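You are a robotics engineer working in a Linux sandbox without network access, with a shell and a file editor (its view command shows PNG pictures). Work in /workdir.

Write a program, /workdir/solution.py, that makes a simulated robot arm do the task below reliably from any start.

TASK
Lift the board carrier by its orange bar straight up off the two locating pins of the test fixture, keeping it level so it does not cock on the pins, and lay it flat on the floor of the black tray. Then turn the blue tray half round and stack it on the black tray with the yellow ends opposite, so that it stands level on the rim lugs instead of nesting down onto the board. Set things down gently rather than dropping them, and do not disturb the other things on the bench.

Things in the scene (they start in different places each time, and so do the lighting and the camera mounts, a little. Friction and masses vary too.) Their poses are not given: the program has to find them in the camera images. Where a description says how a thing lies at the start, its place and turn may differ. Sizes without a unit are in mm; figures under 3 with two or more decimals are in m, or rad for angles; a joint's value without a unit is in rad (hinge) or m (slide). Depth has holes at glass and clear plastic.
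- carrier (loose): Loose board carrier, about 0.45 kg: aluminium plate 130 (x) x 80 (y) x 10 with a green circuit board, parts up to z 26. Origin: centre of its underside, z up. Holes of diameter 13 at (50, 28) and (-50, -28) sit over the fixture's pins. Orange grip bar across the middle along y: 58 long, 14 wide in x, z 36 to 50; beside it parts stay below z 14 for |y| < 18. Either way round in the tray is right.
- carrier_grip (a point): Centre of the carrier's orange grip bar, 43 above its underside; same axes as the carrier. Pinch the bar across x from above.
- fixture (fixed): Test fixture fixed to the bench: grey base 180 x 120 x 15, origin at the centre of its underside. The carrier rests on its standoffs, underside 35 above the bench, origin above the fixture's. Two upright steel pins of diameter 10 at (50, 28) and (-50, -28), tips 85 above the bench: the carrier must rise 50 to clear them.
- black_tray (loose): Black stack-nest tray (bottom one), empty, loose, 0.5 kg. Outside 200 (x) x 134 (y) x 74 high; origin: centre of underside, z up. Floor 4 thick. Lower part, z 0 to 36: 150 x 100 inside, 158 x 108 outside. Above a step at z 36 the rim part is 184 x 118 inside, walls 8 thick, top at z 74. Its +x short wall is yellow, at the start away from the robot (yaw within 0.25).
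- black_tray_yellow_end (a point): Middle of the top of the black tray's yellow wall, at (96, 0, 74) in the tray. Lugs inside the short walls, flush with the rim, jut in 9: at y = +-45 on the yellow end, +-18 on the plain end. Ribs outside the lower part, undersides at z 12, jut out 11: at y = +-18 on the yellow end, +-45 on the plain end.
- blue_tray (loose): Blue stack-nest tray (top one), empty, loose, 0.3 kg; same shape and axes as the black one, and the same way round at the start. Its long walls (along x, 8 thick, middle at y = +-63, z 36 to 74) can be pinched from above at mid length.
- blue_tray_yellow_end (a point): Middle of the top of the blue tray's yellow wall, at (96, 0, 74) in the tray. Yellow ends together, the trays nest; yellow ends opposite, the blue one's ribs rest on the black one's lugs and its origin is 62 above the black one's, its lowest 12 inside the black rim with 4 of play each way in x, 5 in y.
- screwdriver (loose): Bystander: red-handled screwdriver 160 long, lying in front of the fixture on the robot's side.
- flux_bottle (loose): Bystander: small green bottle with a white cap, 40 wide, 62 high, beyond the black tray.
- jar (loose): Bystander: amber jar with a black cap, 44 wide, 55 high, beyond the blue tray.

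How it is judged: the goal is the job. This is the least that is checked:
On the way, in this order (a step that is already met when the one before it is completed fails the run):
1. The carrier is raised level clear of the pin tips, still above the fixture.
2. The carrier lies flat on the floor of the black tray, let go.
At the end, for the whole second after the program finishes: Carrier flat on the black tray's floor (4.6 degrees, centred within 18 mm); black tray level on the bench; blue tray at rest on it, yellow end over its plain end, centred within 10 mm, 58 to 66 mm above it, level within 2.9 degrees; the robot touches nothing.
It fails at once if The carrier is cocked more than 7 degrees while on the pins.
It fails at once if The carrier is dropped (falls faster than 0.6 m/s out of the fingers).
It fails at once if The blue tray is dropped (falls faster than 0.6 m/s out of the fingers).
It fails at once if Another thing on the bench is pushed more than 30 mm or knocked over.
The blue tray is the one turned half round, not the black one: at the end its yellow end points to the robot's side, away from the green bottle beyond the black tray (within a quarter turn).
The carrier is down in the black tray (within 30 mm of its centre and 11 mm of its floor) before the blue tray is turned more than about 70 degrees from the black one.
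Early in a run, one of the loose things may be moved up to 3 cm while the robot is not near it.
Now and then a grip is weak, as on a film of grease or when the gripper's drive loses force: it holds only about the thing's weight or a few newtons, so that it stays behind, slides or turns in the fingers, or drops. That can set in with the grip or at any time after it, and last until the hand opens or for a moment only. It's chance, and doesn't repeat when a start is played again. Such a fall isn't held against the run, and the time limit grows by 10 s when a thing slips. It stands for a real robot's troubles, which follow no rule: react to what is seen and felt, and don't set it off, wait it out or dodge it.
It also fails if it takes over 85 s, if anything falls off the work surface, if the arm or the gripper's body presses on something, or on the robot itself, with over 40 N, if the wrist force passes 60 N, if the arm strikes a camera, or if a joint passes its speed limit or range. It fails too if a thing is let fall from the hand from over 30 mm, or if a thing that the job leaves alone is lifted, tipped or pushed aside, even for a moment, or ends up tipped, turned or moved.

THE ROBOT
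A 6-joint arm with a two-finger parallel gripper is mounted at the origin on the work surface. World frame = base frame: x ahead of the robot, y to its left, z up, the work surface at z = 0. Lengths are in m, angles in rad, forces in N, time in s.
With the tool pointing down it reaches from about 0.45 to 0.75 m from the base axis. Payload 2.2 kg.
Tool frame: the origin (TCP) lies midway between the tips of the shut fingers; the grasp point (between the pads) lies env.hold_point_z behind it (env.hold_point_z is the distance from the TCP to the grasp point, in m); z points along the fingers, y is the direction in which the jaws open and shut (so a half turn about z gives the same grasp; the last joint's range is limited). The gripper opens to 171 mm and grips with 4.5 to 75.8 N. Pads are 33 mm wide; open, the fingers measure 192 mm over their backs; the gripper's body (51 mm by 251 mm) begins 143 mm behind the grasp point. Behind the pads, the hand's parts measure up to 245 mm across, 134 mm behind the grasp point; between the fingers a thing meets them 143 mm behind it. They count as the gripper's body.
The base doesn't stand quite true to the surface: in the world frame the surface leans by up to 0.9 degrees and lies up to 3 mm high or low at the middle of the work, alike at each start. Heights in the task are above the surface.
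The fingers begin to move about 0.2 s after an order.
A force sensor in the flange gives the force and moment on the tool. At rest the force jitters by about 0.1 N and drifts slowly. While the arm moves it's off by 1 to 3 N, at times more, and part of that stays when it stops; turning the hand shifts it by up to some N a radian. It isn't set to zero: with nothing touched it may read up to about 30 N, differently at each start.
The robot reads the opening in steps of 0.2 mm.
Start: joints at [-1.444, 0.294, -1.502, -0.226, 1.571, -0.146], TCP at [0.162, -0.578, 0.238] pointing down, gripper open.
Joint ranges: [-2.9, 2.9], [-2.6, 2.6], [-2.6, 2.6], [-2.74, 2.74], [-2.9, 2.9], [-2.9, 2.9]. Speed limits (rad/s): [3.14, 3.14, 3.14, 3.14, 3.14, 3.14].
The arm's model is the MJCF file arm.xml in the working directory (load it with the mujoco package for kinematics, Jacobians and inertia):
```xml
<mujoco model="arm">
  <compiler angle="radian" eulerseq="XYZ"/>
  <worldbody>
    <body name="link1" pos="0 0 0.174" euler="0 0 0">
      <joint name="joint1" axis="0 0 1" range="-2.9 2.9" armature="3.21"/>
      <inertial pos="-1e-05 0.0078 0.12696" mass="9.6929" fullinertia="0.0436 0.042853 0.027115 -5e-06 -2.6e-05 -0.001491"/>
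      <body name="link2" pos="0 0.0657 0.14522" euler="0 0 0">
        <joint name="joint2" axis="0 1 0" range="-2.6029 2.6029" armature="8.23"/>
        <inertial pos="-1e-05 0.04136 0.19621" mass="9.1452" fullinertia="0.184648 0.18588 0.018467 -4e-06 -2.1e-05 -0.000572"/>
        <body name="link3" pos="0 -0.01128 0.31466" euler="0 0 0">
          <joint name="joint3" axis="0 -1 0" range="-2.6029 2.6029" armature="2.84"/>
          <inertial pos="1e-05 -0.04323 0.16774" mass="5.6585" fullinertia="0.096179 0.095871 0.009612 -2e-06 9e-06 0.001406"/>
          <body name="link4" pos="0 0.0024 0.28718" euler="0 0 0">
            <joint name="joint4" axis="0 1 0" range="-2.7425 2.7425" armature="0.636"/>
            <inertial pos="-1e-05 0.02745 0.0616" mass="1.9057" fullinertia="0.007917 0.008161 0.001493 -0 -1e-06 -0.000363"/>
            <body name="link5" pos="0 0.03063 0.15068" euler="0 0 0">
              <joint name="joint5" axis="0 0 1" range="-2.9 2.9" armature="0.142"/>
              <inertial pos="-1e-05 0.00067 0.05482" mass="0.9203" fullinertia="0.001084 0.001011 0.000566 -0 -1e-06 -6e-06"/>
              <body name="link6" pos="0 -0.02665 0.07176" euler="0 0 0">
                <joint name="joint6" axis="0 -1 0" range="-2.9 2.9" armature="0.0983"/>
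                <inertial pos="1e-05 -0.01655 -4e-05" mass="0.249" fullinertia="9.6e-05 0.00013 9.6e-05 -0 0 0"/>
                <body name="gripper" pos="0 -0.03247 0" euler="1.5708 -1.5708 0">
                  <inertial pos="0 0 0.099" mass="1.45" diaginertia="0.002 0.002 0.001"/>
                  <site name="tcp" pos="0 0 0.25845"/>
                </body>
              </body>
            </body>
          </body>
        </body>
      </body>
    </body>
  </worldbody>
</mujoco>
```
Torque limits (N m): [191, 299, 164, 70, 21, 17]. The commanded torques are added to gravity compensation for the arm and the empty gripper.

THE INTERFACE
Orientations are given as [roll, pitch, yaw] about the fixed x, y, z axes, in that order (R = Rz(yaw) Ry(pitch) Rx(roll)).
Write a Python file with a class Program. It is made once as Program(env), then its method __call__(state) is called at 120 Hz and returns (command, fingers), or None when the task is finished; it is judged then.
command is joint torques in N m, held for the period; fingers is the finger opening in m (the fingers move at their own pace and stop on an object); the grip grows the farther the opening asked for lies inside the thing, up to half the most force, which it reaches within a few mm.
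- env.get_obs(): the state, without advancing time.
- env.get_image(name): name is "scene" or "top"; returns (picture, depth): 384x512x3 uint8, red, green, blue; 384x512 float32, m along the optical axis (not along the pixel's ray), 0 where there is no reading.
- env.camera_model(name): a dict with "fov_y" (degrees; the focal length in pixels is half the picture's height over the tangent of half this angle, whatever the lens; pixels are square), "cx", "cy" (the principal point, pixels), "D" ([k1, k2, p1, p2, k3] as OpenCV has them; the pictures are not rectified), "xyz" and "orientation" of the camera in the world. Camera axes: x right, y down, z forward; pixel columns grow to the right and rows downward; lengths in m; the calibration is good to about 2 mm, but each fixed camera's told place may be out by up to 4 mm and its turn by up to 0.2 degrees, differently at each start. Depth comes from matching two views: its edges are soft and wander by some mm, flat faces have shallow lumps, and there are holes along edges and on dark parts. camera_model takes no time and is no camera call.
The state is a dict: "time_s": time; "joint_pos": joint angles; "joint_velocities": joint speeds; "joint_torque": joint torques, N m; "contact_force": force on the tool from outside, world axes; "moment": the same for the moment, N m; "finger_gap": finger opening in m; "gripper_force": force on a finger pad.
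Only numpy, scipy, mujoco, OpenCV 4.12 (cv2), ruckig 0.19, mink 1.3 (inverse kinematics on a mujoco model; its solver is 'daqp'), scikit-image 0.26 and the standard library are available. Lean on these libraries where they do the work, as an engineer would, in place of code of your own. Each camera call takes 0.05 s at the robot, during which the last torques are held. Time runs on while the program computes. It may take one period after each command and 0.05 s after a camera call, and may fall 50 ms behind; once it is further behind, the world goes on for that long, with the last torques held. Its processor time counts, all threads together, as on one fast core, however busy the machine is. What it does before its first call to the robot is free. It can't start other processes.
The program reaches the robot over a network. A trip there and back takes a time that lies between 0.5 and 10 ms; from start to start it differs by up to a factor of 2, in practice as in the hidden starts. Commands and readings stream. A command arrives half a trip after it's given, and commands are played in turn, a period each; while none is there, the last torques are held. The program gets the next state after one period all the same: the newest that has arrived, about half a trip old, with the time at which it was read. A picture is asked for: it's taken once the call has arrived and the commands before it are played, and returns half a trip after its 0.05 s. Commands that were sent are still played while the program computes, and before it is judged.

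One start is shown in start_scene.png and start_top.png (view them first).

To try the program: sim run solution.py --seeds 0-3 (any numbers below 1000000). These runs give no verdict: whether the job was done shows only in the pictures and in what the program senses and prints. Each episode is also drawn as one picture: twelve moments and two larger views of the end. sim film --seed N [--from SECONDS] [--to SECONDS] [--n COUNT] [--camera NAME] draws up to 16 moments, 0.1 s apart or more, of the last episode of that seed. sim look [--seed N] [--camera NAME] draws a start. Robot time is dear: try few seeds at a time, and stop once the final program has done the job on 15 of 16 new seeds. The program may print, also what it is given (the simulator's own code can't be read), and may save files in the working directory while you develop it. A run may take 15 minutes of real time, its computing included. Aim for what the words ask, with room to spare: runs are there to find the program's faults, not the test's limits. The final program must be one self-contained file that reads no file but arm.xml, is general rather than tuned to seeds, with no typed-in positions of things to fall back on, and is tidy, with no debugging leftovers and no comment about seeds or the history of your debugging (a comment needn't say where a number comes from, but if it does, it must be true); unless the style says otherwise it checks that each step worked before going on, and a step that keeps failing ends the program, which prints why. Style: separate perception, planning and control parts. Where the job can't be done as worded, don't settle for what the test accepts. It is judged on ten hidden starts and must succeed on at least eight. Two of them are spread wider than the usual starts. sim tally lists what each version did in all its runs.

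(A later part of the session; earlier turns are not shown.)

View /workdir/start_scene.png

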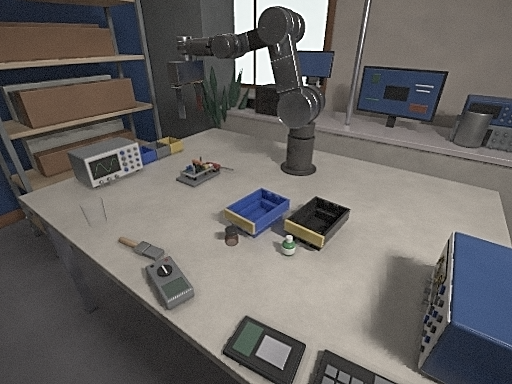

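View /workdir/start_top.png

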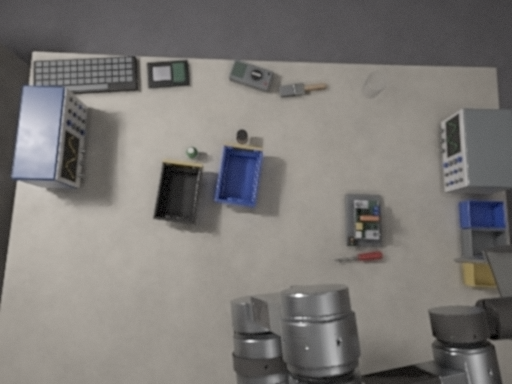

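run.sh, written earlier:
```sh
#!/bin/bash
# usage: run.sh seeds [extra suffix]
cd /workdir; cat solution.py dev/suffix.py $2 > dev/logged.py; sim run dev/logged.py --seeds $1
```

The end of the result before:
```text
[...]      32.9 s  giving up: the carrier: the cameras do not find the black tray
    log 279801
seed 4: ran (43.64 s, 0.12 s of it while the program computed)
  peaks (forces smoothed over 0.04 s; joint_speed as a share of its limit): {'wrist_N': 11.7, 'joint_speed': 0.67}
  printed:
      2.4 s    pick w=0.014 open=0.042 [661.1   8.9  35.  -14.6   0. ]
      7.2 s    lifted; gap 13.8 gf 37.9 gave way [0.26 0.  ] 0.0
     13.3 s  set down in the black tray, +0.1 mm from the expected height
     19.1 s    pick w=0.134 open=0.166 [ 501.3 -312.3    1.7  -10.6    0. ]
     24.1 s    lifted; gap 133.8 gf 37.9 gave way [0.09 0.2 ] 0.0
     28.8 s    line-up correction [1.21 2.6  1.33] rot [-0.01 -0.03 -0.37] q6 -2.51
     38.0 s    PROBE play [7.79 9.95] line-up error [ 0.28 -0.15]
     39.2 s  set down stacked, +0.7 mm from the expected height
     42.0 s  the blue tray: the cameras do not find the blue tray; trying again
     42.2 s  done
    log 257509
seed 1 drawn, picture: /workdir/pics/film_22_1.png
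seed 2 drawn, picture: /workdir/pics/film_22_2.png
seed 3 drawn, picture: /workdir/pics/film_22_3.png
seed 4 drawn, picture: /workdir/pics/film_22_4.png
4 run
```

```bash
cd /workdir; cat > dev/t5.py <<'EOF'
from t1 import *
import solution as S
def load(key):
    d=pickle.load(open(f'data/r{key}.pkl','rb'))
    class E:
        def camera_model(s,n):return d['models'][n]
        def get_image(s,n):return [f for f in d['frames'] if f[0]==n][0][3]
    P=Perception(E());fr=d['frames']
    sv=[(fr[i][1],fr[i][3],fr[i+1][3]) for i in range(2,len(fr)) if fr[i][0]=='top']
    return d,P,sv
def setv(P,s): P.top=View(P.cameras[0],*s[1]);P.scene=View(P.cameras[1],*s[2])
def crop(V,p,h=45,S=4):
    c=V.camera.project(p[None,:3,3]+[0,0,.04])[0].astype(int);sl=np.s_[c[1]-h:c[1]+h,c[0]-h:c[0]+h]
    z=np.zeros(384*512);z[V.pixels]=V.points[:,2];z=cv2.applyColorMap(np.clip(z.reshape(384,512)/max(.09,p[2,3]+.09)*255,0,255).astype(np.uint8),cv2.COLORMAP_TURBO);z[V.depth==0]=255
    m=V.picture[...,::-1]//2+60
    for k,cc in((V.dark,(0,0,0)),(V.blue,(255,0,0)),(V.orange,(0,0,255))):m[V.mask(k)>0]=cc
    return cv2.resize(np.hstack([V.picture[sl][...,::-1],z[sl],m[sl]]),None,fx=S,fy=S,interpolation=0)
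if __name__=='__main__':
    rows=[]
    for key,idx,n in eval(sys.argv[1]):
        d,P,sv=load(key);setv(P,sv[0]);b=P.find('black tray').pose
        for i in idx:
            setv(P,sv[i]);print(key,sv[i][0],'black0',v(b))
            for nn in n:
                for g in P._guesses(nn):
                    p,seen=P._fit(nn,P.top,g);print('  ',nn,'guess',v(g[0]),'->',v(p),round(seen,2))
                s=P.find(nn)
                if s:print('   =>',v(s.pose),v(s.scene_pose),v(s.depth_pose))
            rows.append(np.hstack([crop(P.top,b,S=3),crop(P.scene,b,S=3)]))
    cv2.imwrite('pics/a.png',np.vstack(rows))
EOF
python dev/t5.py "[(279801,[1,2],['black tray','carrier']),(257509,[2,3],['blue tray'])]"
```

View /workdir/pics/a.png

```text
279801 18.675 black0 [ 518.2 -283.2    1.4  -14.1    0. ]
   black tray guess [ 513.6 -282.4    0.   166.1    0. ] -> [ 519.  -283.4    8.9  165.5    0. ] 0.78
   black tray guess [540.5 629.3   0.    0.3   0. ] -> [544.5 636.1   7.4  -4.7   0. ] 0.16
   => [ 518.3 -283.     4.   -14.1    0. ] [ 518.3 -279.4   -1.6  -14.1    0. ] [ 517.8 -278.8   -1.9  -14.2    0. ]
   carrier guess [ 520.1 -283.5    4.3  -16.5    0. ] -> [ 522.6 -287.8    5.   -17.4    0. ] 0.98
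   => [ 518.  -295.3    8.3  -18.5    8.7] [ 514.2 -302.9   11.7  -19.2   17.4] [ 514.  -302.7   11.8  -19.2   17.4]
279801 32.2667 black0 [ 518.2 -283.2    1.4  -14.1    0. ]
   black tray guess [ 515.1 -281.6    0.   165.8    0. ] -> [ 518.5 -282.8    9.9  165.5    0. ] 0.56
   black tray guess [540.1 626.3   0.    1.1   0. ] -> [533.1 639.8   7.    4.1   0. ] 0.03
   carrier guess [ 523.4 -272.9    5.2  -15.7    0. ] -> [ 525.  -277.6    3.5  -14.9    0. ] 0.97
   => [ 524.2 -270.8    6.4  -14.2    0. ] [ 524.  -264.3    9.4  -13.5    0. ] [ 524.2 -264.3    9.3  -13.5    0. ]
257509 41.9833 black0 [479.9 354.5   1.1  -8.2   0. ]
   blue tray guess [508.1 373.7  55.6 170.4   0. ] -> [502.4 365.3  62.3 172.8   0. ] 0.19
   blue tray guess [527.9 689.8  98.6 178.    0. ] -> [ 530.6  693.4  132.8 -174.8    0. ] 0.0
   blue tray guess [ 391.5 -719.4  -23.8  178.6    0. ] -> [ 390.8 -741.8  -22.  -164.6    0. ] 0.19
257509 42.2333 black0 [479.9 354.5   1.1  -8.2   0. ]
   blue tray guess [507.6 371.4  55.2 170.5   0. ] -> [490.4 364.8  61.2 169.8   0. ] 0.68
   blue tray guess [506.7 660.9  98.6 145.1   0. ] -> [502.9 654.2 127.2 139.3   8.1] 0.0
   blue tray guess [ 391.3 -722.8  -24.6   90.2    0. ] -> [ 404.8 -717.6    5.6   80.9    1.7] 0.06
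   => [485.8 358.4  60.  170.2   0. ] [481.9 356.2  60.1 171.8   0. ] [480.7 356.4  61.6 171.7   0. ]
```

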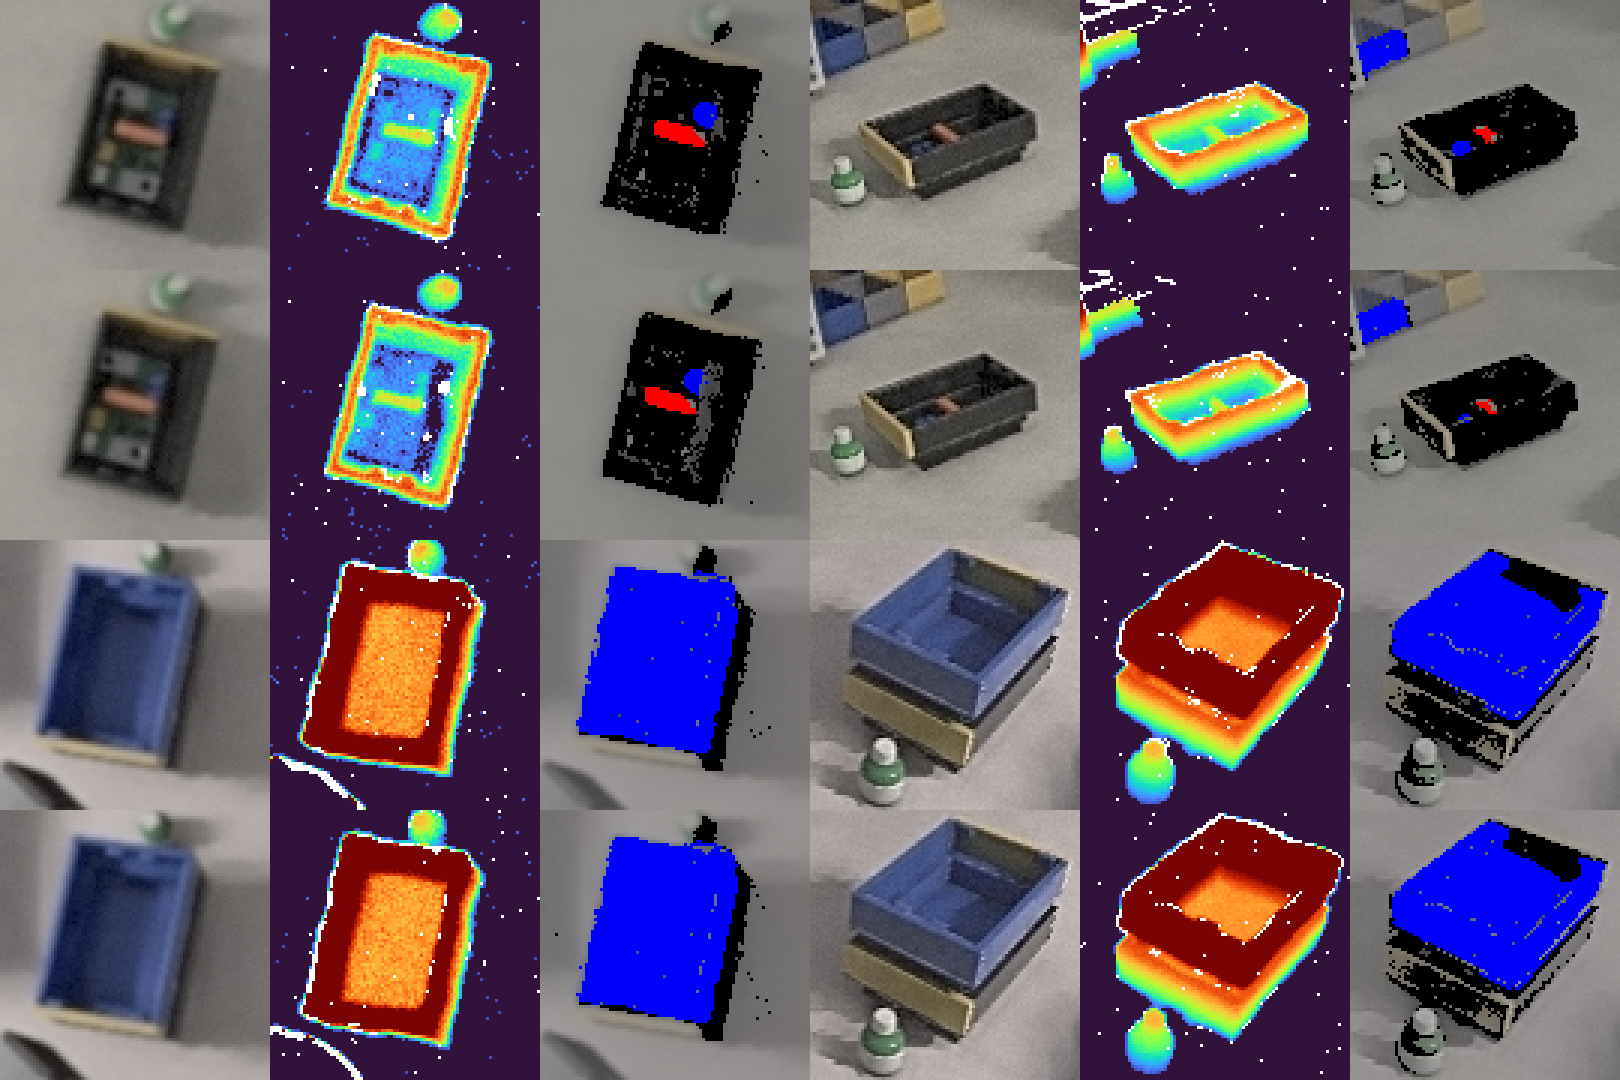

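```bash
cd /workdir; PYTHONPATH=dev python - <<'EOF'
from ed import Ed
e=Ed()
e.between("def fit_depth(","    for gate in gates:",'''# The ways in which a fit may move a pose: along x, y, z and about x, y, z.
FLAT, LEVEL, FREE = (0, 1, 5), (0, 1, 2, 5), (0, 1, 2, 3, 4, 5)


def fit_depth(shape, points, eye, pose, gates, freedom):
    """Iterative closest points, with one step per gate. Gives the pose and the share of points explained."""
    damping = np.diag(np.where(np.isin(FREE, freedom), [1, 1, 1, 0.005, 0.005, 0.005], 1e9))
    pose = pose if freedom is FREE else levelled(pose)
''')
e.between("def best_fit(","def carrier_guesses",'''def best_fit(shape, view, chosen, guesses, freedoms):
    """Fit a shape to the chosen points from several guesses at one place.

    Gives the best pose and the share of the shape's landmarks seen there. A leaning pose has to
    explain clearly more than a level one.
    """
    points = view.points[chosen]
    points = points[shape.surrounds(to_local(guesses[0], points), 40 * MM)]
    if len(points) < 40:
        return guesses[0], 0.0
    few, many = thinned(points, 250), thinned(points, 900)
    narrowing = np.geomspace(18 * MM, 6 * MM, 10)
    fits = []
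    for freedom in freedoms:
        starts = [guess for guess in guesses if freedom is FREE or tilt_of(guess) < 0.01] or guesses
        pose, _ = max((fit_depth(shape, few, view.eye, start, narrowing, freedom) for start in starts),
                      key=lambda fit: fit[1])
        pose, share = fit_depth(shape, many, view.eye, pose, [6 * MM] * 8, freedom)
        fits.append((pose, share * (0.95 if freedom is FREE else 1)))
    pose, _ = max(fits, key=lambda fit: fit[1])
    distance, _ = cKDTree(points).query(from_local(pose, shape.landmarks))
    return pose, np.mean(distance < 12 * MM)


def tray_guesses(blob, eye):
    """Poses of a tray, level or leaning, whose rim would be the outline of the blob."""
    def rim_at(z):
        outline = eye[:2] + (blob[:, :2] - eye[:2]) * (z - eye[2]) / (blob[:, 2:] - eye[2])
        centre, size, angle = cv2.minAreaRect((outline / MM).astype(np.float32))
        return (centre[0] * MM, centre[1] * MM, z), turned(np.radians(angle + 90 * (size[1] > size[0])))

    centre, heading = rim_at(np.percentile(blob[:, 2], 95))
    rims = [pose_at(centre) @ heading]
    centre, heading = rim_at(blob[:, 2].mean() + 35 * MM)
    rims += [pose_at(centre) @ heading @ pose_at(rotvec=lean)
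             for lean in ((0, 0, 0), (0.4, 0, 0), (-0.4, 0, 0), (0, 0.35, 0), (0, -0.35, 0))]
    return [rim @ pose_at((0, 0, -TRAY_HEIGHT)) for rim in rims]


''')
e.rep("[tray_guesses(blob) for blob in top.blobs(top.blue, 300)]","[tray_guesses(blob, top.eye) for blob in top.blobs(top.blue, 300)]")
e.rep("tray_guesses(blob)[0]","tray_guesses(blob, top.eye)[0]")
e.rep("        return best_fit(self.SHAPES[name], view, chosen, guesses, name in self.MAY_LEAN)","""        if name in self.MAY_LEAN:
            freedoms = LEVEL, FREE
        else:
            freedoms = (FLAT,) if view is self.top else (LEVEL,)
        return best_fit(self.SHAPES[name], view, chosen, guesses, freedoms)""")
e.rep("""        depth_pose = self.follow(name, pose)
""","""        depth_pose = None if shape is CARRIER else self.follow(name, pose)     # too small and too easily hidden
""")
e.rep("""            return Sighting(pose, pose, pose)
        scene_pose = fit_outline(shape, self.scene, depth_pose)
""","""            scene_pose = pose_at(self.disagreement) @ pose
            return Sighting(mean_pose([pose, scene_pose]), scene_pose, scene_pose)
        scene_pose = fit_outline(shape, self.scene, depth_pose)
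        if name not in self.MAY_LEAN:
            self.disagreement[:2] = scene_pose[:2, 3] - pose[:2, 3]
""")
e.rep("        self.top = self.scene = None\n","        self.top = self.scene = None\n        self.disagreement = np.zeros(3)     # from where the top camera sees a thing to where the scene camera does\n")
e.rep("z < TRAY_FLOOR + 8 * MM and tilt_of(carrier) < 0.15","z < TRAY_FLOOR + 8 * MM and tilt_of(carrier) < 0.2")
e.rep("(red > 0.45)","(red > 0.35)")
e.rep("(reach < 0.88)","(reach < 0.86)")
e.save()
EOF
export OPENBLAS_NUM_THREADS=1; python dev/t1.py | tail -5;  python dev/t5.py "[(279801,[1,2],['black tray','carrier']),(257509,[2,3],['blue tray']),(271644,[2,3],['blue tray'])]"; python dev/lp.py 256823 22 33
```

View /workdir/pics/a.png

```text
fixture [-2.9  0.4 -0.4 -0.1  0. ] [4.5 3.2 0.3 1.  0. ]
carrier [-2.9  0.4  0.  -0.   0. ] [4.5 3.2 0.  0.  0. ]
black tray [-2.2  1.  -1.1 -0.   0. ] [4.  3.  0.6 0.5 0. ]
blue tray [-2.1  1.  -4.8  0.1  0. ] [4.5 2.6 0.8 0.3 0. ]
blue-black [1.6 1.3 1.2 0.5 0. ] car-black [1.3 2.3 0.6 0.5 0. ]
279801 18.675 black0 [ 518.3 -283.1   -0.4  -14.     0. ]
   black tray guess [ 511.  -279.1    0.   166.     0. ] -> [ 518.5 -281.8    0.   165.4    0. ] 1.0
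   black tray guess [522.3 622.2   0.  180.    0. ] -> [528.9 618.3   0.  176.7   0. ] 0.04
   => [ 518.5 -283.2   -0.2  -14.2    0. ] [ 518.3 -279.4   -1.7  -14.1    0. ] [ 517.9 -278.8   -2.1  -14.2    0. ]
   carrier guess [ 519.9 -283.5    4.   -17.     0. ] -> [ 524.6 -282.3    4.9  -13.3    0. ] 0.99
   => [ 523.2 -278.5    4.7  -13.3    0. ] [ 522.9 -274.8    4.7  -13.3    0. ] [ 522.9 -274.8    4.7  -13.3    0. ]
279801 32.2667 black0 [ 518.3 -283.1   -0.4  -14.     0. ]
   black tray guess [ 511.7 -278.8    0.   165.9    0. ] -> [ 516.7 -281.4    0.   165.5    0. ] 1.0
   black tray guess [520.7 621.2   0.    0.3   0. ] -> [532.6 632.6   0.    2.4   0. ] 0.03
   => [ 518.  -282.1   -0.2  -14.3    0. ] [ 518.3 -278.3   -1.7  -14.4    0. ] [ 517.8 -277.4   -2.4  -14.5    0. ]
   carrier guess [ 523.7 -271.6    4.8  -14.6    0. ] -> [ 524.6 -279.9    3.4  -15.1    0. ] 0.97
   => [ 524.3 -275.8    3.2  -15.1    0. ] [ 524.5 -272.     3.2  -15.1    0. ] [ 524.5 -272.     3.2  -15.1    0. ]
257509 41.9833 black0 [480.  354.9  -0.5  -8.2   0. ]
   blue tray guess [489.  349.   58.7 171.1   0. ] -> [480.7 354.5  61.9 171.5   0. ] 1.0
   blue tray guess [512.7 679.2  99.  179.6   0. ] -> [529.3 690.8  87.6 179.7   7.3] 0.22
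   blue tray guess [ 400.  -678.6  -20.9  147.5    0. ] -> [ 400.2 -653.5    9.   142.2    0. ] 0.04
   => [480.9 355.2  61.  171.6   0. ] [482.3 356.3  60.5 171.7   0. ] [481.  356.3  62.3 171.5   0. ]
257509 42.2333 black0 [480.  354.9  -0.5  -8.2   0. ]
   blue tray guess [489.1 349.5  58.6 171.    0. ] -> [480.4 354.4  61.1 172.    0. ] 1.0
   blue tray guess [511.  676.9  99.6 178.7   0. ] -> [ 529.3  699.9   93.2 -179.6    0. ] 0.22
   blue tray guess [ 388.4 -693.   -21.1    0.8    0. ] -> [ 427.5 -680.    12.4   -3.2   10.7] 0.07
   => [480.8 355.2  60.5 171.8   0. ] [481.9 356.2  60.1 171.8   0. ] [480.8 356.4  61.5 171.8   0. ]
271644 31.0917 black0 [444.3 289.   -0.5   4.8   0. ]
   blue tray guess [444.2 282.3  71.   94.9   0. ] -> [449.8 288.7  73.8  94.7   0. ] 1.0
   blue tray guess [512.3 679.4  99.4 179.7   0. ] -> [511.7 682.6  82.4 179.3  17.3] 0.21
   blue tray guess [ 396.  -693.6  -21.4  179.7    0. ] -> [ 401.5 -672.4    5.6  168.7    0. ] 0.09
   => [446.8 289.6  73.6  94.9   0. ] [442.2 289.5  73.   94.6   0. ] [442.  290.6  72.8  94.4   0. ]
271644 45.775 black0 [444.3 289.   -0.5   4.8   0. ]
   blue tray guess [458.6 285.6  59.3   4.9   0. ] -> [448.1 288.2  61.8   4.8   0. ] 1.0
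   blue tray guess [513.8 677.9  99.5 179.7   0. ] -> [487.4 612.2 184.  171.   52.7] 0.09
   blue tray guess [ 395.9 -690.2  -19.6  178.3    0. ] -> [ 395.1 -670.4    7.3  169.1    0. ] 0.07
   => [ 445.1  286.8   61.1 -175.2    0. ] [ 442.1  286.1   60.5 -175.4    0. ] [ 441.1  285.8   62.  -175.5    0. ]
```

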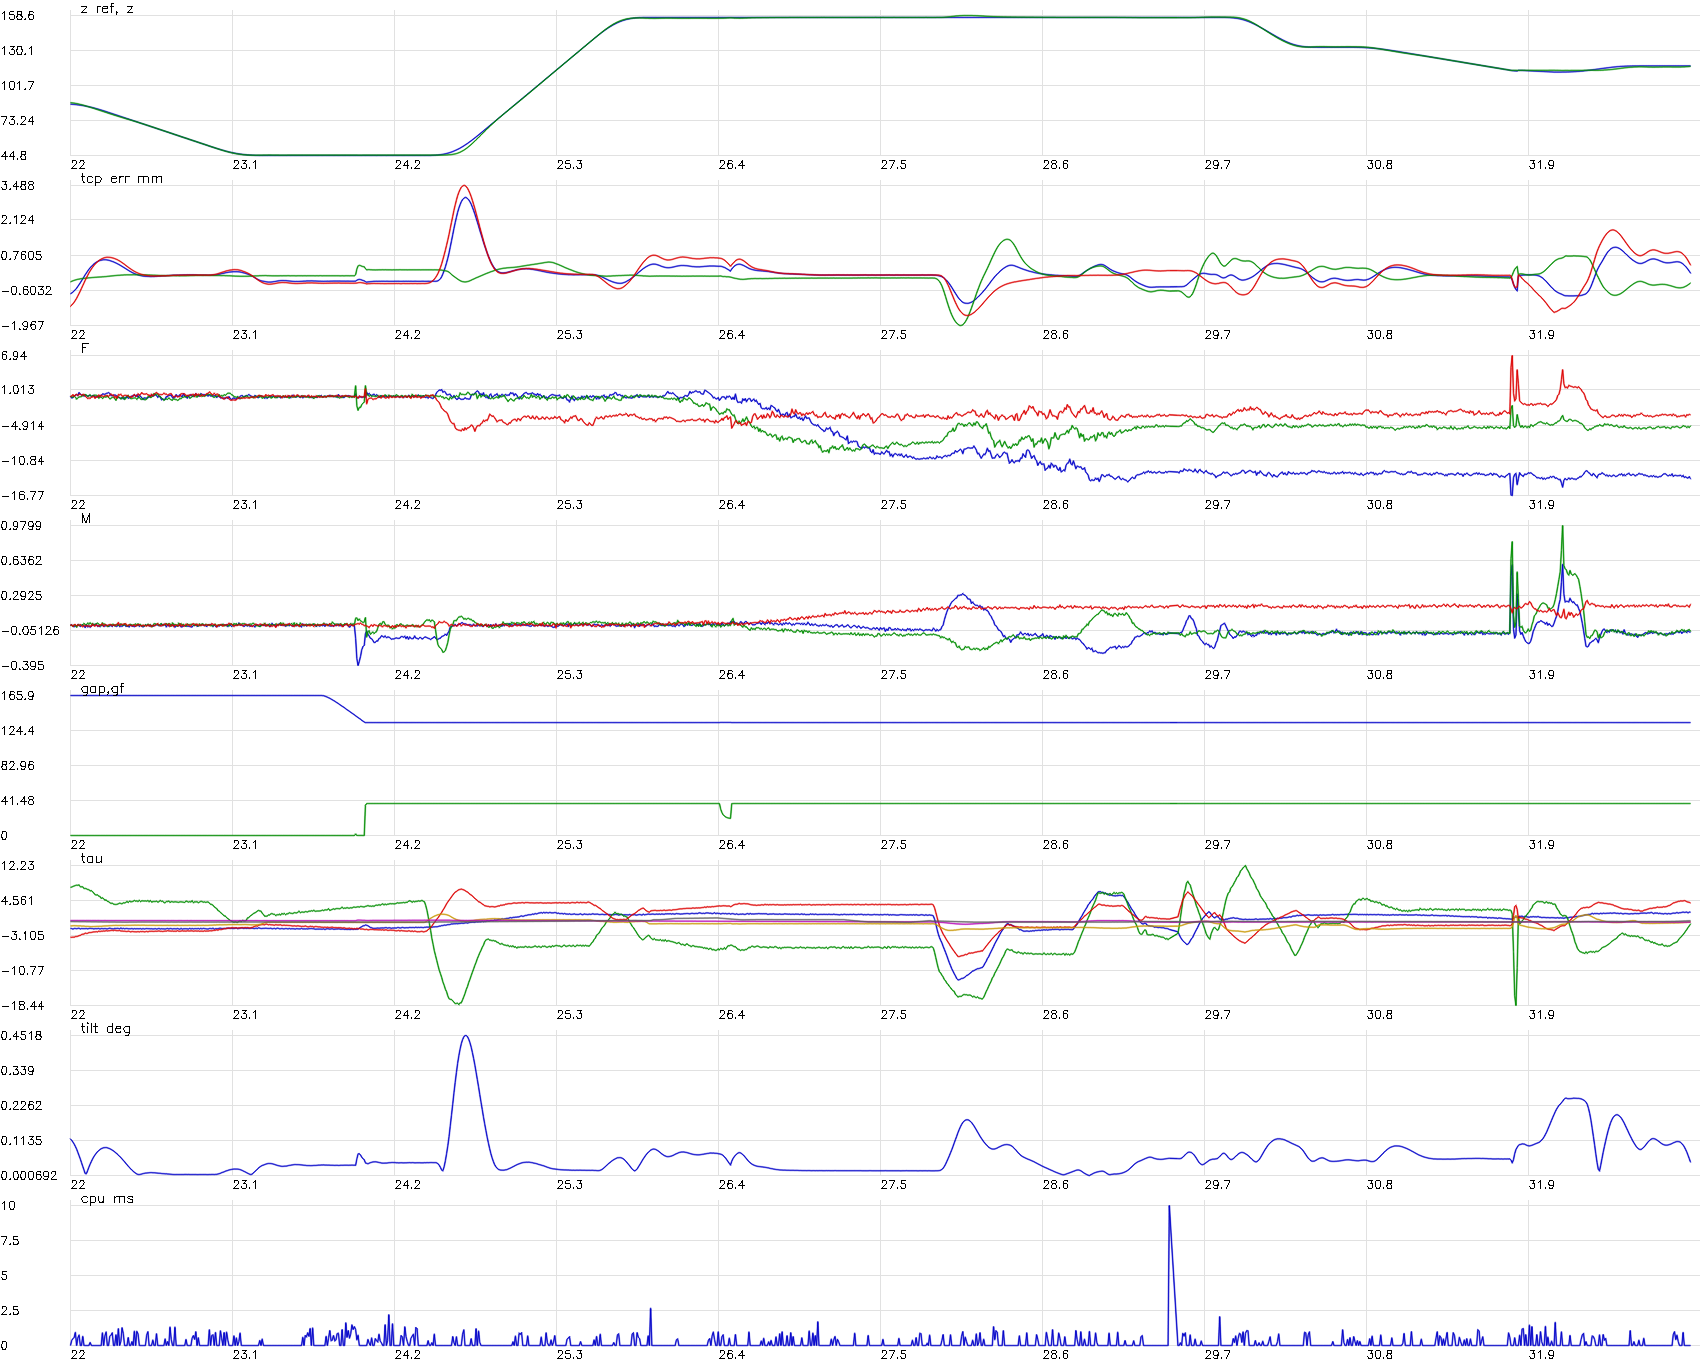

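```bash
cd /workdir; PYTHONPATH=dev python - <<'EOF'
from ed import Ed
e=Ed()
e.rep("    INTEGRAL_RATE = 4.0\n","    INTEGRAL_RATE = 4.0\n    DEAD_BAND = 5e-4        # at rest, so that the integral does not wind up against stiction\n")
e.rep("        self.integral = np.zeros(6)\n","        self.integral = np.zeros(6)\n        self.payload = 0.0\n")
e.between("        spring = self.STIFFNESS","        return np.clip(torque","""        jacobian = np.zeros((3, 6))
        mujoco.mj_jacSite(self.model, self.data, jacobian, None, self.model.site('tcp').id)
        error = joints - state['joint_pos']
        winding = np.where((abs(speeds) < 0.002) & (abs(error) < self.DEAD_BAND), 0, error)
        self.integral = np.clip(self.integral + self.INTEGRAL_RATE * DT * self.STIFFNESS * winding,
                                -self.INTEGRAL_LIMIT, self.INTEGRAL_LIMIT)
        torque = (self.data.qfrc_inverse + 9.81 * self.payload * jacobian[2] + self.integral
                  + self.STIFFNESS * error + self.DAMPING * (speeds - state['joint_velocities'])
                  + self.DRY_FRICTION * np.tanh(speeds / 0.005) + self.WET_FRICTION * speeds)
""")
e.rep("    def command(self):\n","    def command(self):\n        self.servo.payload = 0.0 if self.held is None else self.held.mass\n")
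e.rep("self.opening, self.held_width, self.slack_periods = state['finger_gap'], None, 0","self.opening, self.held, self.slack_periods = state['finger_gap'], None, 0")
e.rep("        if self.held_width is None:","        if self.held is None:")
e.rep("self.held_width - 3 * MM","self.held.width - 3 * MM")
e.rep("            self.held_width = None\n","            self.held = None\n")
e.rep("self.opening, self.held_width = opening, None","self.opening, self.held = opening, None")
e.rep("self.held_width, self.slack_periods = self.state['finger_gap'], 0","self.held, self.slack_periods = grasp, 0")
e.rep("arm.held_width is not None","arm.held is not None")
e.rep("def grip(self, width):","def grip(self, grasp):")
e.rep("max(width - 12 * MM, 0.0)","max(grasp.width - 12 * MM, 0.0)")
e.rep("""        if abs(self.state['finger_gap'] - width) > 3 * MM:
            raise Setback(f"the fingers closed to {self.state['finger_gap'] / MM:.0f} mm, not {width / MM:.0f}")""","""        gap = self.state['finger_gap']
        if abs(gap - grasp.width) > 2.5 * MM:
            raise Setback(f'the fingers closed to {gap / MM:.0f} mm, not {grasp.width / MM:.0f}')""")
e.rep("arm.grip(self.grasp.width)","arm.grip(self.grasp)")
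e.rep("below the thing's top\n","below the thing's top\n    mass: float\n")
e.rep("BAR_WIDTH, 42 * MM, 50 * MM - tip[2])","BAR_WIDTH, 42 * MM, 50 * MM - tip[2], 0.45)")
e.rep("TRAY_HEIGHT - TRAY_GRIP_HEIGHT) for y","TRAY_HEIGHT - TRAY_GRIP_HEIGHT, 0.3) for y")
e.rep("np.diag([0.5, 0.5, 2.0])","np.diag([0.5, 0.5, 0.5])")
e.save()
EOF
export OPENBLAS_NUM_THREADS=1; python dev/t1.py | cut -c1-85 
cat > dev/fault_suffix.py <<'EOF'
# development only: inject a fault, chosen per start, to exercise the recovery paths
class Faulty(Logged):
    def __init__(s,env):
        super().__init__(env); s.fault=dict(FAULTS.get(s.key,{})); s.t_grip={}; s.until=None
    def _line_up(s,place):
        h=super()._line_up(place)
        if 'off' in s.fault and place is STACKED[0]: h=pose_at(s._black_pose()[:3,:3]@np.r_[s.fault.pop('off'),0]*1e-3)@h
        return h
    def _set_down(s,hand,place):
        if 'coff' in s.fault and place.edge<.05: hand=pose_at(s._black_pose()[:3,:3]@np.r_[s.fault.pop('coff'),0]*1e-3)@hand
        yield from super()._set_down(hand,place)
    def _off_the_edge(s,load):
        r=Logged._off_the_edge(load); s._say(f'   load {load} step(black frame) {r@s._black_pose()[:3,:3]*1e3}'); return r
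    def _stack_trays(s,blue):
        if s.fault.pop('pinch',0):
            c=s.planner._choose; s.planner._choose=lambda k,*a:c(k[2:],*a)
        yield from super()._stack_trays(blue)
    def __call__(s,st):
        c=super().__call__(st)
        if c is None: return c
        a=s.arm; t=st['time_s']
        if a.held is not None:
            n='c' if a.held.mass>.4 else 'b'; t0=s.t_grip.setdefault(n,t)
            if n in s.fault and t-t0>s.fault[n]-.27:
                s.fault.pop(n); s.until=t+.1; s.w=a.held.width; s._say('  INJECT drop')
        if s.until and t<s.until+.12: return c[0],s.w+.002
        return c
VERB=True
Program=Faulty
EOF
cat dev/fault_suffix.py > dev/f.py; echo "FAULTS={265656:dict(coff=(14,0),off=(8,0)),293716:dict(coff=(0,-14),off=(-7,8)),253968:dict(c=2.9),287725:dict(b=2.6)}" >> dev/f.py; dev/run.sh 5-8 dev/f.py
```

```text
p0.pkl [419.5 362.4  -0.7  15.5   0. ] [ 3.5 -7.  -0.3  0.1  0. ] [421.1 364.9  35.1 
p1.pkl [ 412.8 -307.2   -0.9  -17.     0. ] [-11.    0.3  -1.   -1.    0. ] [ 411.9 -
s25396 [ 569.3 -398.9   -0.7   -9.5    0. ] [-6.7  4.4 -0.4 -0.9  0. ] [ 570.4 -398.9
s25750 [661.1   9.1  -0.6 -14.7   0. ] [0.2 2.  0.1 0.3 0. ] [663.1  12.1  34.2 -15.2
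s26214 [552.4 -21.8  -0.5 -15.6   0. ] [-3.9 -3.8 -0.3 -0.1  0. ] [554.9 -18.3  35.3 
s26392 [ 525.3 -108.3   -0.8  -16.     0. ] [ 1.4 -1.4 -0.2  0.1  0. ] [ 526.2 -110.2
s26491 [ 527.7 -251.3   -0.5    9.4    0. ] [-10.    0.1  -0.3   1.9   0. ] [ 528.9 -
s26565 [ 547.3 -298.1   -0.7   -7.3    0. ] [ 1.5  0.1 -0.2  0.1  0. ] [ 548.3 -299.3
s26652 [592.8  71.5  -0.8 -14.1   0. ] [-9.2  0.2 -0.5  0.2  0. ] [594.5  73.3  34.4 
s27636 [ 492.8 -162.5   -0.9  -11.     0. ] [ 0.   2.9 -0.5  0.4  0. ] [ 493.7 -163.8
s27980 [386.  332.5  -0.5   2.8   0. ] [-1.7  1.8  0.2 -0.1  0. ] [386.6 334.8  34.4 
s28719 [419.1 229.1  -0.5  12.7   0. ] [-0.9 -3.5 -0.4 -0.3  0. ] [419.4 232.3  35.2 
s28772 [520.1  72.5  -0.4  10.    0. ] [-0.5  0.3 -0.2 -0.3  0. ] [521.2  70.6  34.1 
s29014 [ 528.9 -320.8   -0.4   -7.6    0. ] [-7.4  1.  -0.   0.2  0. ] [ 529.5 -322.1
s29253 [ 624.2 -193.7   -0.5  -11.8    0. ] [-2.6  6.5 -1.  -1.2  0. ] [ 623.7 -194. 
s29371 [ 607.7 -195.4   -0.4   -3.7    0. ] [ 2.   2.8 -0.6 -0.9  0. ] [ 606.3 -196.1
fixture [-2.8  0.4 -0.4 -0.1  0. ] [4.5 3.2 0.3 0.7 0. ]
carrier [-2.8  0.4  0.   0.   0. ] [4.5 3.2 0.  0.  0. ]
black tray [-2.2  1.  -1.1 -0.   0. ] [4.  2.9 0.6 0.5 0. ]
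blue tray [-2.1  1.  -4.8  0.1  0. ] [4.5 2.6 0.8 0.2 0. ]
blue-black [1.7 1.3 1.1 0.5 0. ] car-black [1.3 2.3 0.6 0.5 0. ]
seed 5: ran (44.88 s, 0.23 s of it while the program computed)
  peaks (forces smoothed over 0.04 s; joint_speed as a share of its limit): {'wrist_N': 9.21, 'joint_speed': 0.64}
  printed:
      0.0 s    find black tray [489.3  67.6  -0.5  -3.5   0. ] scene [489.5  67.2  -1.2  -3.3   0. ]
      0.0 s    find fixture [ 547.4 -298.2   -0.9   -7.6    0. ] scene [ 547.9 -298.1   -1.1   -7.4    0. ]
      1.8 s    pick w=0.014 open=0.042 [ 547.4 -298.2   35.    -7.6    0. ]
      6.6 s    lifted; gap 13.8 gf 37.9 gave way [-0.04  0.07] -0.0
     11.5 s     load [ 1.46  0.18  6.7  -0.03 -0.89  0.01] step(black frame) [-3.97  0.5   0.  ]
     11.5 s  touched 32 mm too high; moving off the edge
     14.0 s     load [-0.85 -0.03  7.8  -0.03 -0.17 -0.01] step(black frame) [-4. -0.  0.]
     14.0 s  touched 32 mm too high; moving off the edge
     18.0 s  set down in the black tray, +0.5 mm from the expected height
     21.3 s    find black tray [489.3  67.8  -0.4  -3.3   0. ] scene [489.9  67.4  -0.9  -3.3   0. ]
     21.3 s    find carrier [497.9  69.6   4.3  -3.4   5.8] scene [498.5  69.2   4.3  -3.4   5.8]
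     21.3 s    find blue tray [444.4 380.9   1.6   3.9   0. ] scene [443.4 381.   -0.6   4.1   0. ]
     21.3 s    find black tray [489.3  67.8  -0.4  -3.3   0. ] scene [489.9  67.4  -0.9  -3.3   0. ]
     23.7 s    pick w=0.134 open=0.166 [444.4 380.9   1.6   3.9   0. ]
     28.7 s    lifted; gap 133.8 gf 37.9 gave way [0.01 0.02] 0.0
     32.5 s    line-up correction [-2.08  0.45  1.32] rot [ 0.03  0.03 -0.44] q6 0.03
     35.1 s     load [ 0.74  0.47  8.16 -0.11 -0.86  0.01] step(black frame) [-3.81  1.22 -0.  ]
     35.1 s  touched 12 mm too high; moving off the edge
     37.6 s     load [ 0.26 -0.49  6.09 -0.11 -0.69  0.04] step(black frame) [-3.97 -0.46 -0.  ]
     37.6 s  touched 12 mm too high; moving off the edge
     40.7 s  set down stacked, +0.4 mm from the expected height
     43.4 s    find blue tray [490.9  69.1  62.1 176.1   0. ] scene [491.6  68.8  61.8 176.2   0. ]
     43.4 s  done
    log 265656
seed 6: ran (53.43 s, 0.22 s of it while the program computed)
  peaks (forces smoothed over 0.04 s; joint_speed as a share of its limit): {'wrist_N': 16.42, 'joint_speed': 0.57}
  printed:
      0.0 s    find black tray [466.4  72.6  -0.4  -1.9   0. ] scene [468.1  73.7  -0.9  -2.2   0. ]
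      0.0 s    find fixture [ 608.  -195.7   -0.3   -4.     0. ] scene [ 609.1 -194.    -0.5   -4.2    0. ]
      2.0 s    pick w=0.014 open=0.042 [ 608.  -195.7   35.    -4.     0. ]
      6.8 s    lifted; gap 13.8 gf 37.9 gave way [-0.04 -0.04] -0.0
     11.4 s     load [ 1.56  0.15  7.03 -0.13 -0.17  0.06] step(black frame) [3.37 2.16 0.  ]
     11.4 s  touched 33 mm too high; moving off the edge
     13.7 s     load [ 2.01  0.1   7.03 -0.31 -0.23  0.06] step(black frame) [2.89 2.76 0.  ]
     13.7 s  touched 33 mm too high; moving off the edge
     17.7 s  set down in the black tray, +0.8 mm from the expected height
     21.0 s    find black tray [466.9  72.5  -0.4  -2.    0. ] scene [468.6  73.7  -0.9  -2.1   0. ]
     21.0 s    find carrier [474.5  67.3   3.5  -7.2   0. ] scene [476.1  68.5   3.5  -7.2   0. ]
     21.0 s    find blue tray [516.8 284.1   1.6   8.9   0. ] scene [518.6 285.8  -0.6   9.1   0. ]
     21.0 s    find black tray [466.9  72.5  -0.4  -2.    0. ] scene [468.6  73.7  -0.9  -2.1   0. ]
     22.9 s    pick w=0.134 open=0.166 [516.8 284.1   1.6   8.9   0. ]
     27.9 s    lifted; gap 134.0 gf 37.9 gave way [-0.01  0.02] 0.0
     29.7 s    line-up correction [-1.58 -1.85  1.4 ] rot [ 0.04  0.04 -0.51] q6 1.59
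     32.2 s  set down crosswise on the rim, +0.2 mm from the expected height
     35.5 s    pick w=0.134 open=0.166 [466.9  72.5  74.  -92.    0. ]
     39.5 s    lifted; gap 134.0 gf 37.8 gave way [0.08 0.  ] -0.0
     41.2 s    line-up correction [-1.14  0.07 -0.02] rot [0.02 0.   0.32] q6 0.01
     43.9 s     load [ 2.03  0.16  6.48  0.32 -0.21 -0.08] step(black frame) [ 3.36 -2.16  0.  ]
     43.9 s  touched 12 mm too high; moving off the edge
     46.3 s     load [ 1.71 -0.08  5.8   0.27 -0.27 -0.09] step(black frame) [ 2.65 -2.99  0.  ]
     46.3 s  touched 12 mm too high; moving off the edge
     49.3 s  set down stacked, +0.4 mm from the expected height
     52.0 s    find blue tray [467.2  75.4  61.3 177.9   0. ] scene [469.9  77.2  61.5 177.7   0. ]
     52.0 s  done
    log 293716
seed 7: ran (13.58 s)
  peaks (forces smoothed over 0.04 s; joint_speed as a share of its limit): {'wrist_N': 6.09, 'joint_speed': 0.46}
  printed:
      0.0 s    find black tray [450.3 224.5  -0.2   9.1   0. ] scene [449.  225.9  -0.6   9.1   0. ]
      0.0 s    find fixture [ 569.7 -398.9   -0.7   -9.4    0. ] scene [ 566.7 -396.8   -1.1   -9.7    0. ]
      1.7 s    pick w=0.014 open=0.042 [ 569.7 -398.9   35.    -9.4    0. ]
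      6.5 s    lifted; gap 13.8 gf 37.9 gave way [0.04 0.13] 0.0
      7.4 s    INJECT drop
      7.8 s  the carrier: it slipped out of the fingers; trying again
     11.4 s    find black tray [450.3 224.5  -0.3   9.1   0. ] scene [448.9 225.9  -0.7   9.1   0. ]
     11.4 s  the carrier: the cameras do not find the carrier; trying again
     11.7 s    find black tray [450.3 224.7  -0.3   9.    0. ] scene [448.9 226.1  -0.6   9.1   0. ]
     11.7 s  the carrier: the cameras do not find the carrier; trying again
     11.9 s    find black tray [450.  224.6  -0.3   9.1   0. ] scene [448.9 226.3  -0.6   9.3   0. ]
     11.9 s  the carrier: the cameras do not find the carrier; trying again
     12.2 s    find black tray [450.  224.5  -0.3   9.    0. ] scene [449.  226.1  -0.6   9.1   0. ]
     12.2 s  giving up: the carrier: the cameras do not find the carrier
    log 253968
seed 8: ran (45.93 s, 0.29 s of it while the program computed)
  peaks (forces smoothed over 0.04 s; joint_speed as a share of its limit): {'wrist_N': 8.94, 'joint_speed': 0.57}
  printed:
      0.0 s    find black tray [ 471.1 -393.8   -0.7   -8.3    0. ] scene [ 471.  -391.7   -1.7   -8.4    0. ]
      0.0 s    find fixture [520.1  72.   -0.3   9.3   0. ] scene [519.9  72.9  -0.5   9.6   0. ]
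      2.5 s    pick w=0.014 open=0.042 [520.1  72.   35.    9.3   0. ]
      7.3 s    lifted; gap 13.8 gf 37.9 gave way [-0.6  -0.01] 0.1
     13.9 s  set down in the black tray, -0.5 mm from the expected height
     16.6 s    find black tray [ 471.2 -393.8   -0.7   -8.3    0. ] scene [ 471.1 -391.4   -1.5   -8.7    0. ]
     16.6 s    find carrier [ 472.2 -399.4    2.3  -14.7    6.5] scene [ 472.1 -397.     2.3  -14.7    6.5]
     16.6 s    find blue tray [454.4 253.9   1.5  -8.2   0. ] scene [455.1 255.1  -0.6  -8.1   0. ]
     16.6 s    find black tray [ 471.2 -393.8   -0.7   -8.3    0. ] scene [ 471.1 -391.4   -1.5   -8.7    0. ]
     19.5 s    pick w=0.134 open=0.166 [454.4 253.9   1.5  -8.2   0. ]
     24.5 s    lifted; gap 133.8 gf 37.9 gave way [-0. -0.] -0.0
     25.3 s    INJECT drop
     25.7 s  the blue tray: it slipped out of the fingers; trying again
     29.6 s    find blue tray [ 401.7  237.8    0.8 -118.8    0. ] scene [ 402.6  238.4   -1.3 -118.8    0. ]
     29.6 s    find black tray [ 470.7 -393.5   -1.    -8.3    0. ] scene [ 471.  -391.8   -1.9   -8.7    0. ]
     31.2 s    pick w=0.134 open=0.166 [ 401.7  237.8    0.8 -118.8    0. ]
     36.2 s    lifted; gap 133.8 gf 37.9 gave way [-0.    0.07] 0.0
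     39.2 s    line-up correction [-1.1   0.45 -0.47] rot [-0.01 -0.   -0.12] q6 -0.68
     42.2 s  set down stacked, +0.8 mm from the expected height
     44.5 s    find blue tray [ 470.9 -395.2   60.6  171.5    0. ] scene [ 471.2 -392.7   59.4  171.6    0. ]
     44.5 s  done
    log 287725
seed 5 drawn, picture: /workdir/pics/film_26_5.png
seed 6 drawn, picture: /workdir/pics/film_26_6.png
seed 7 drawn, picture: /workdir/pics/film_26_7.png
seed 8 drawn, picture: /workdir/pics/film_26_8.png
4 run
```

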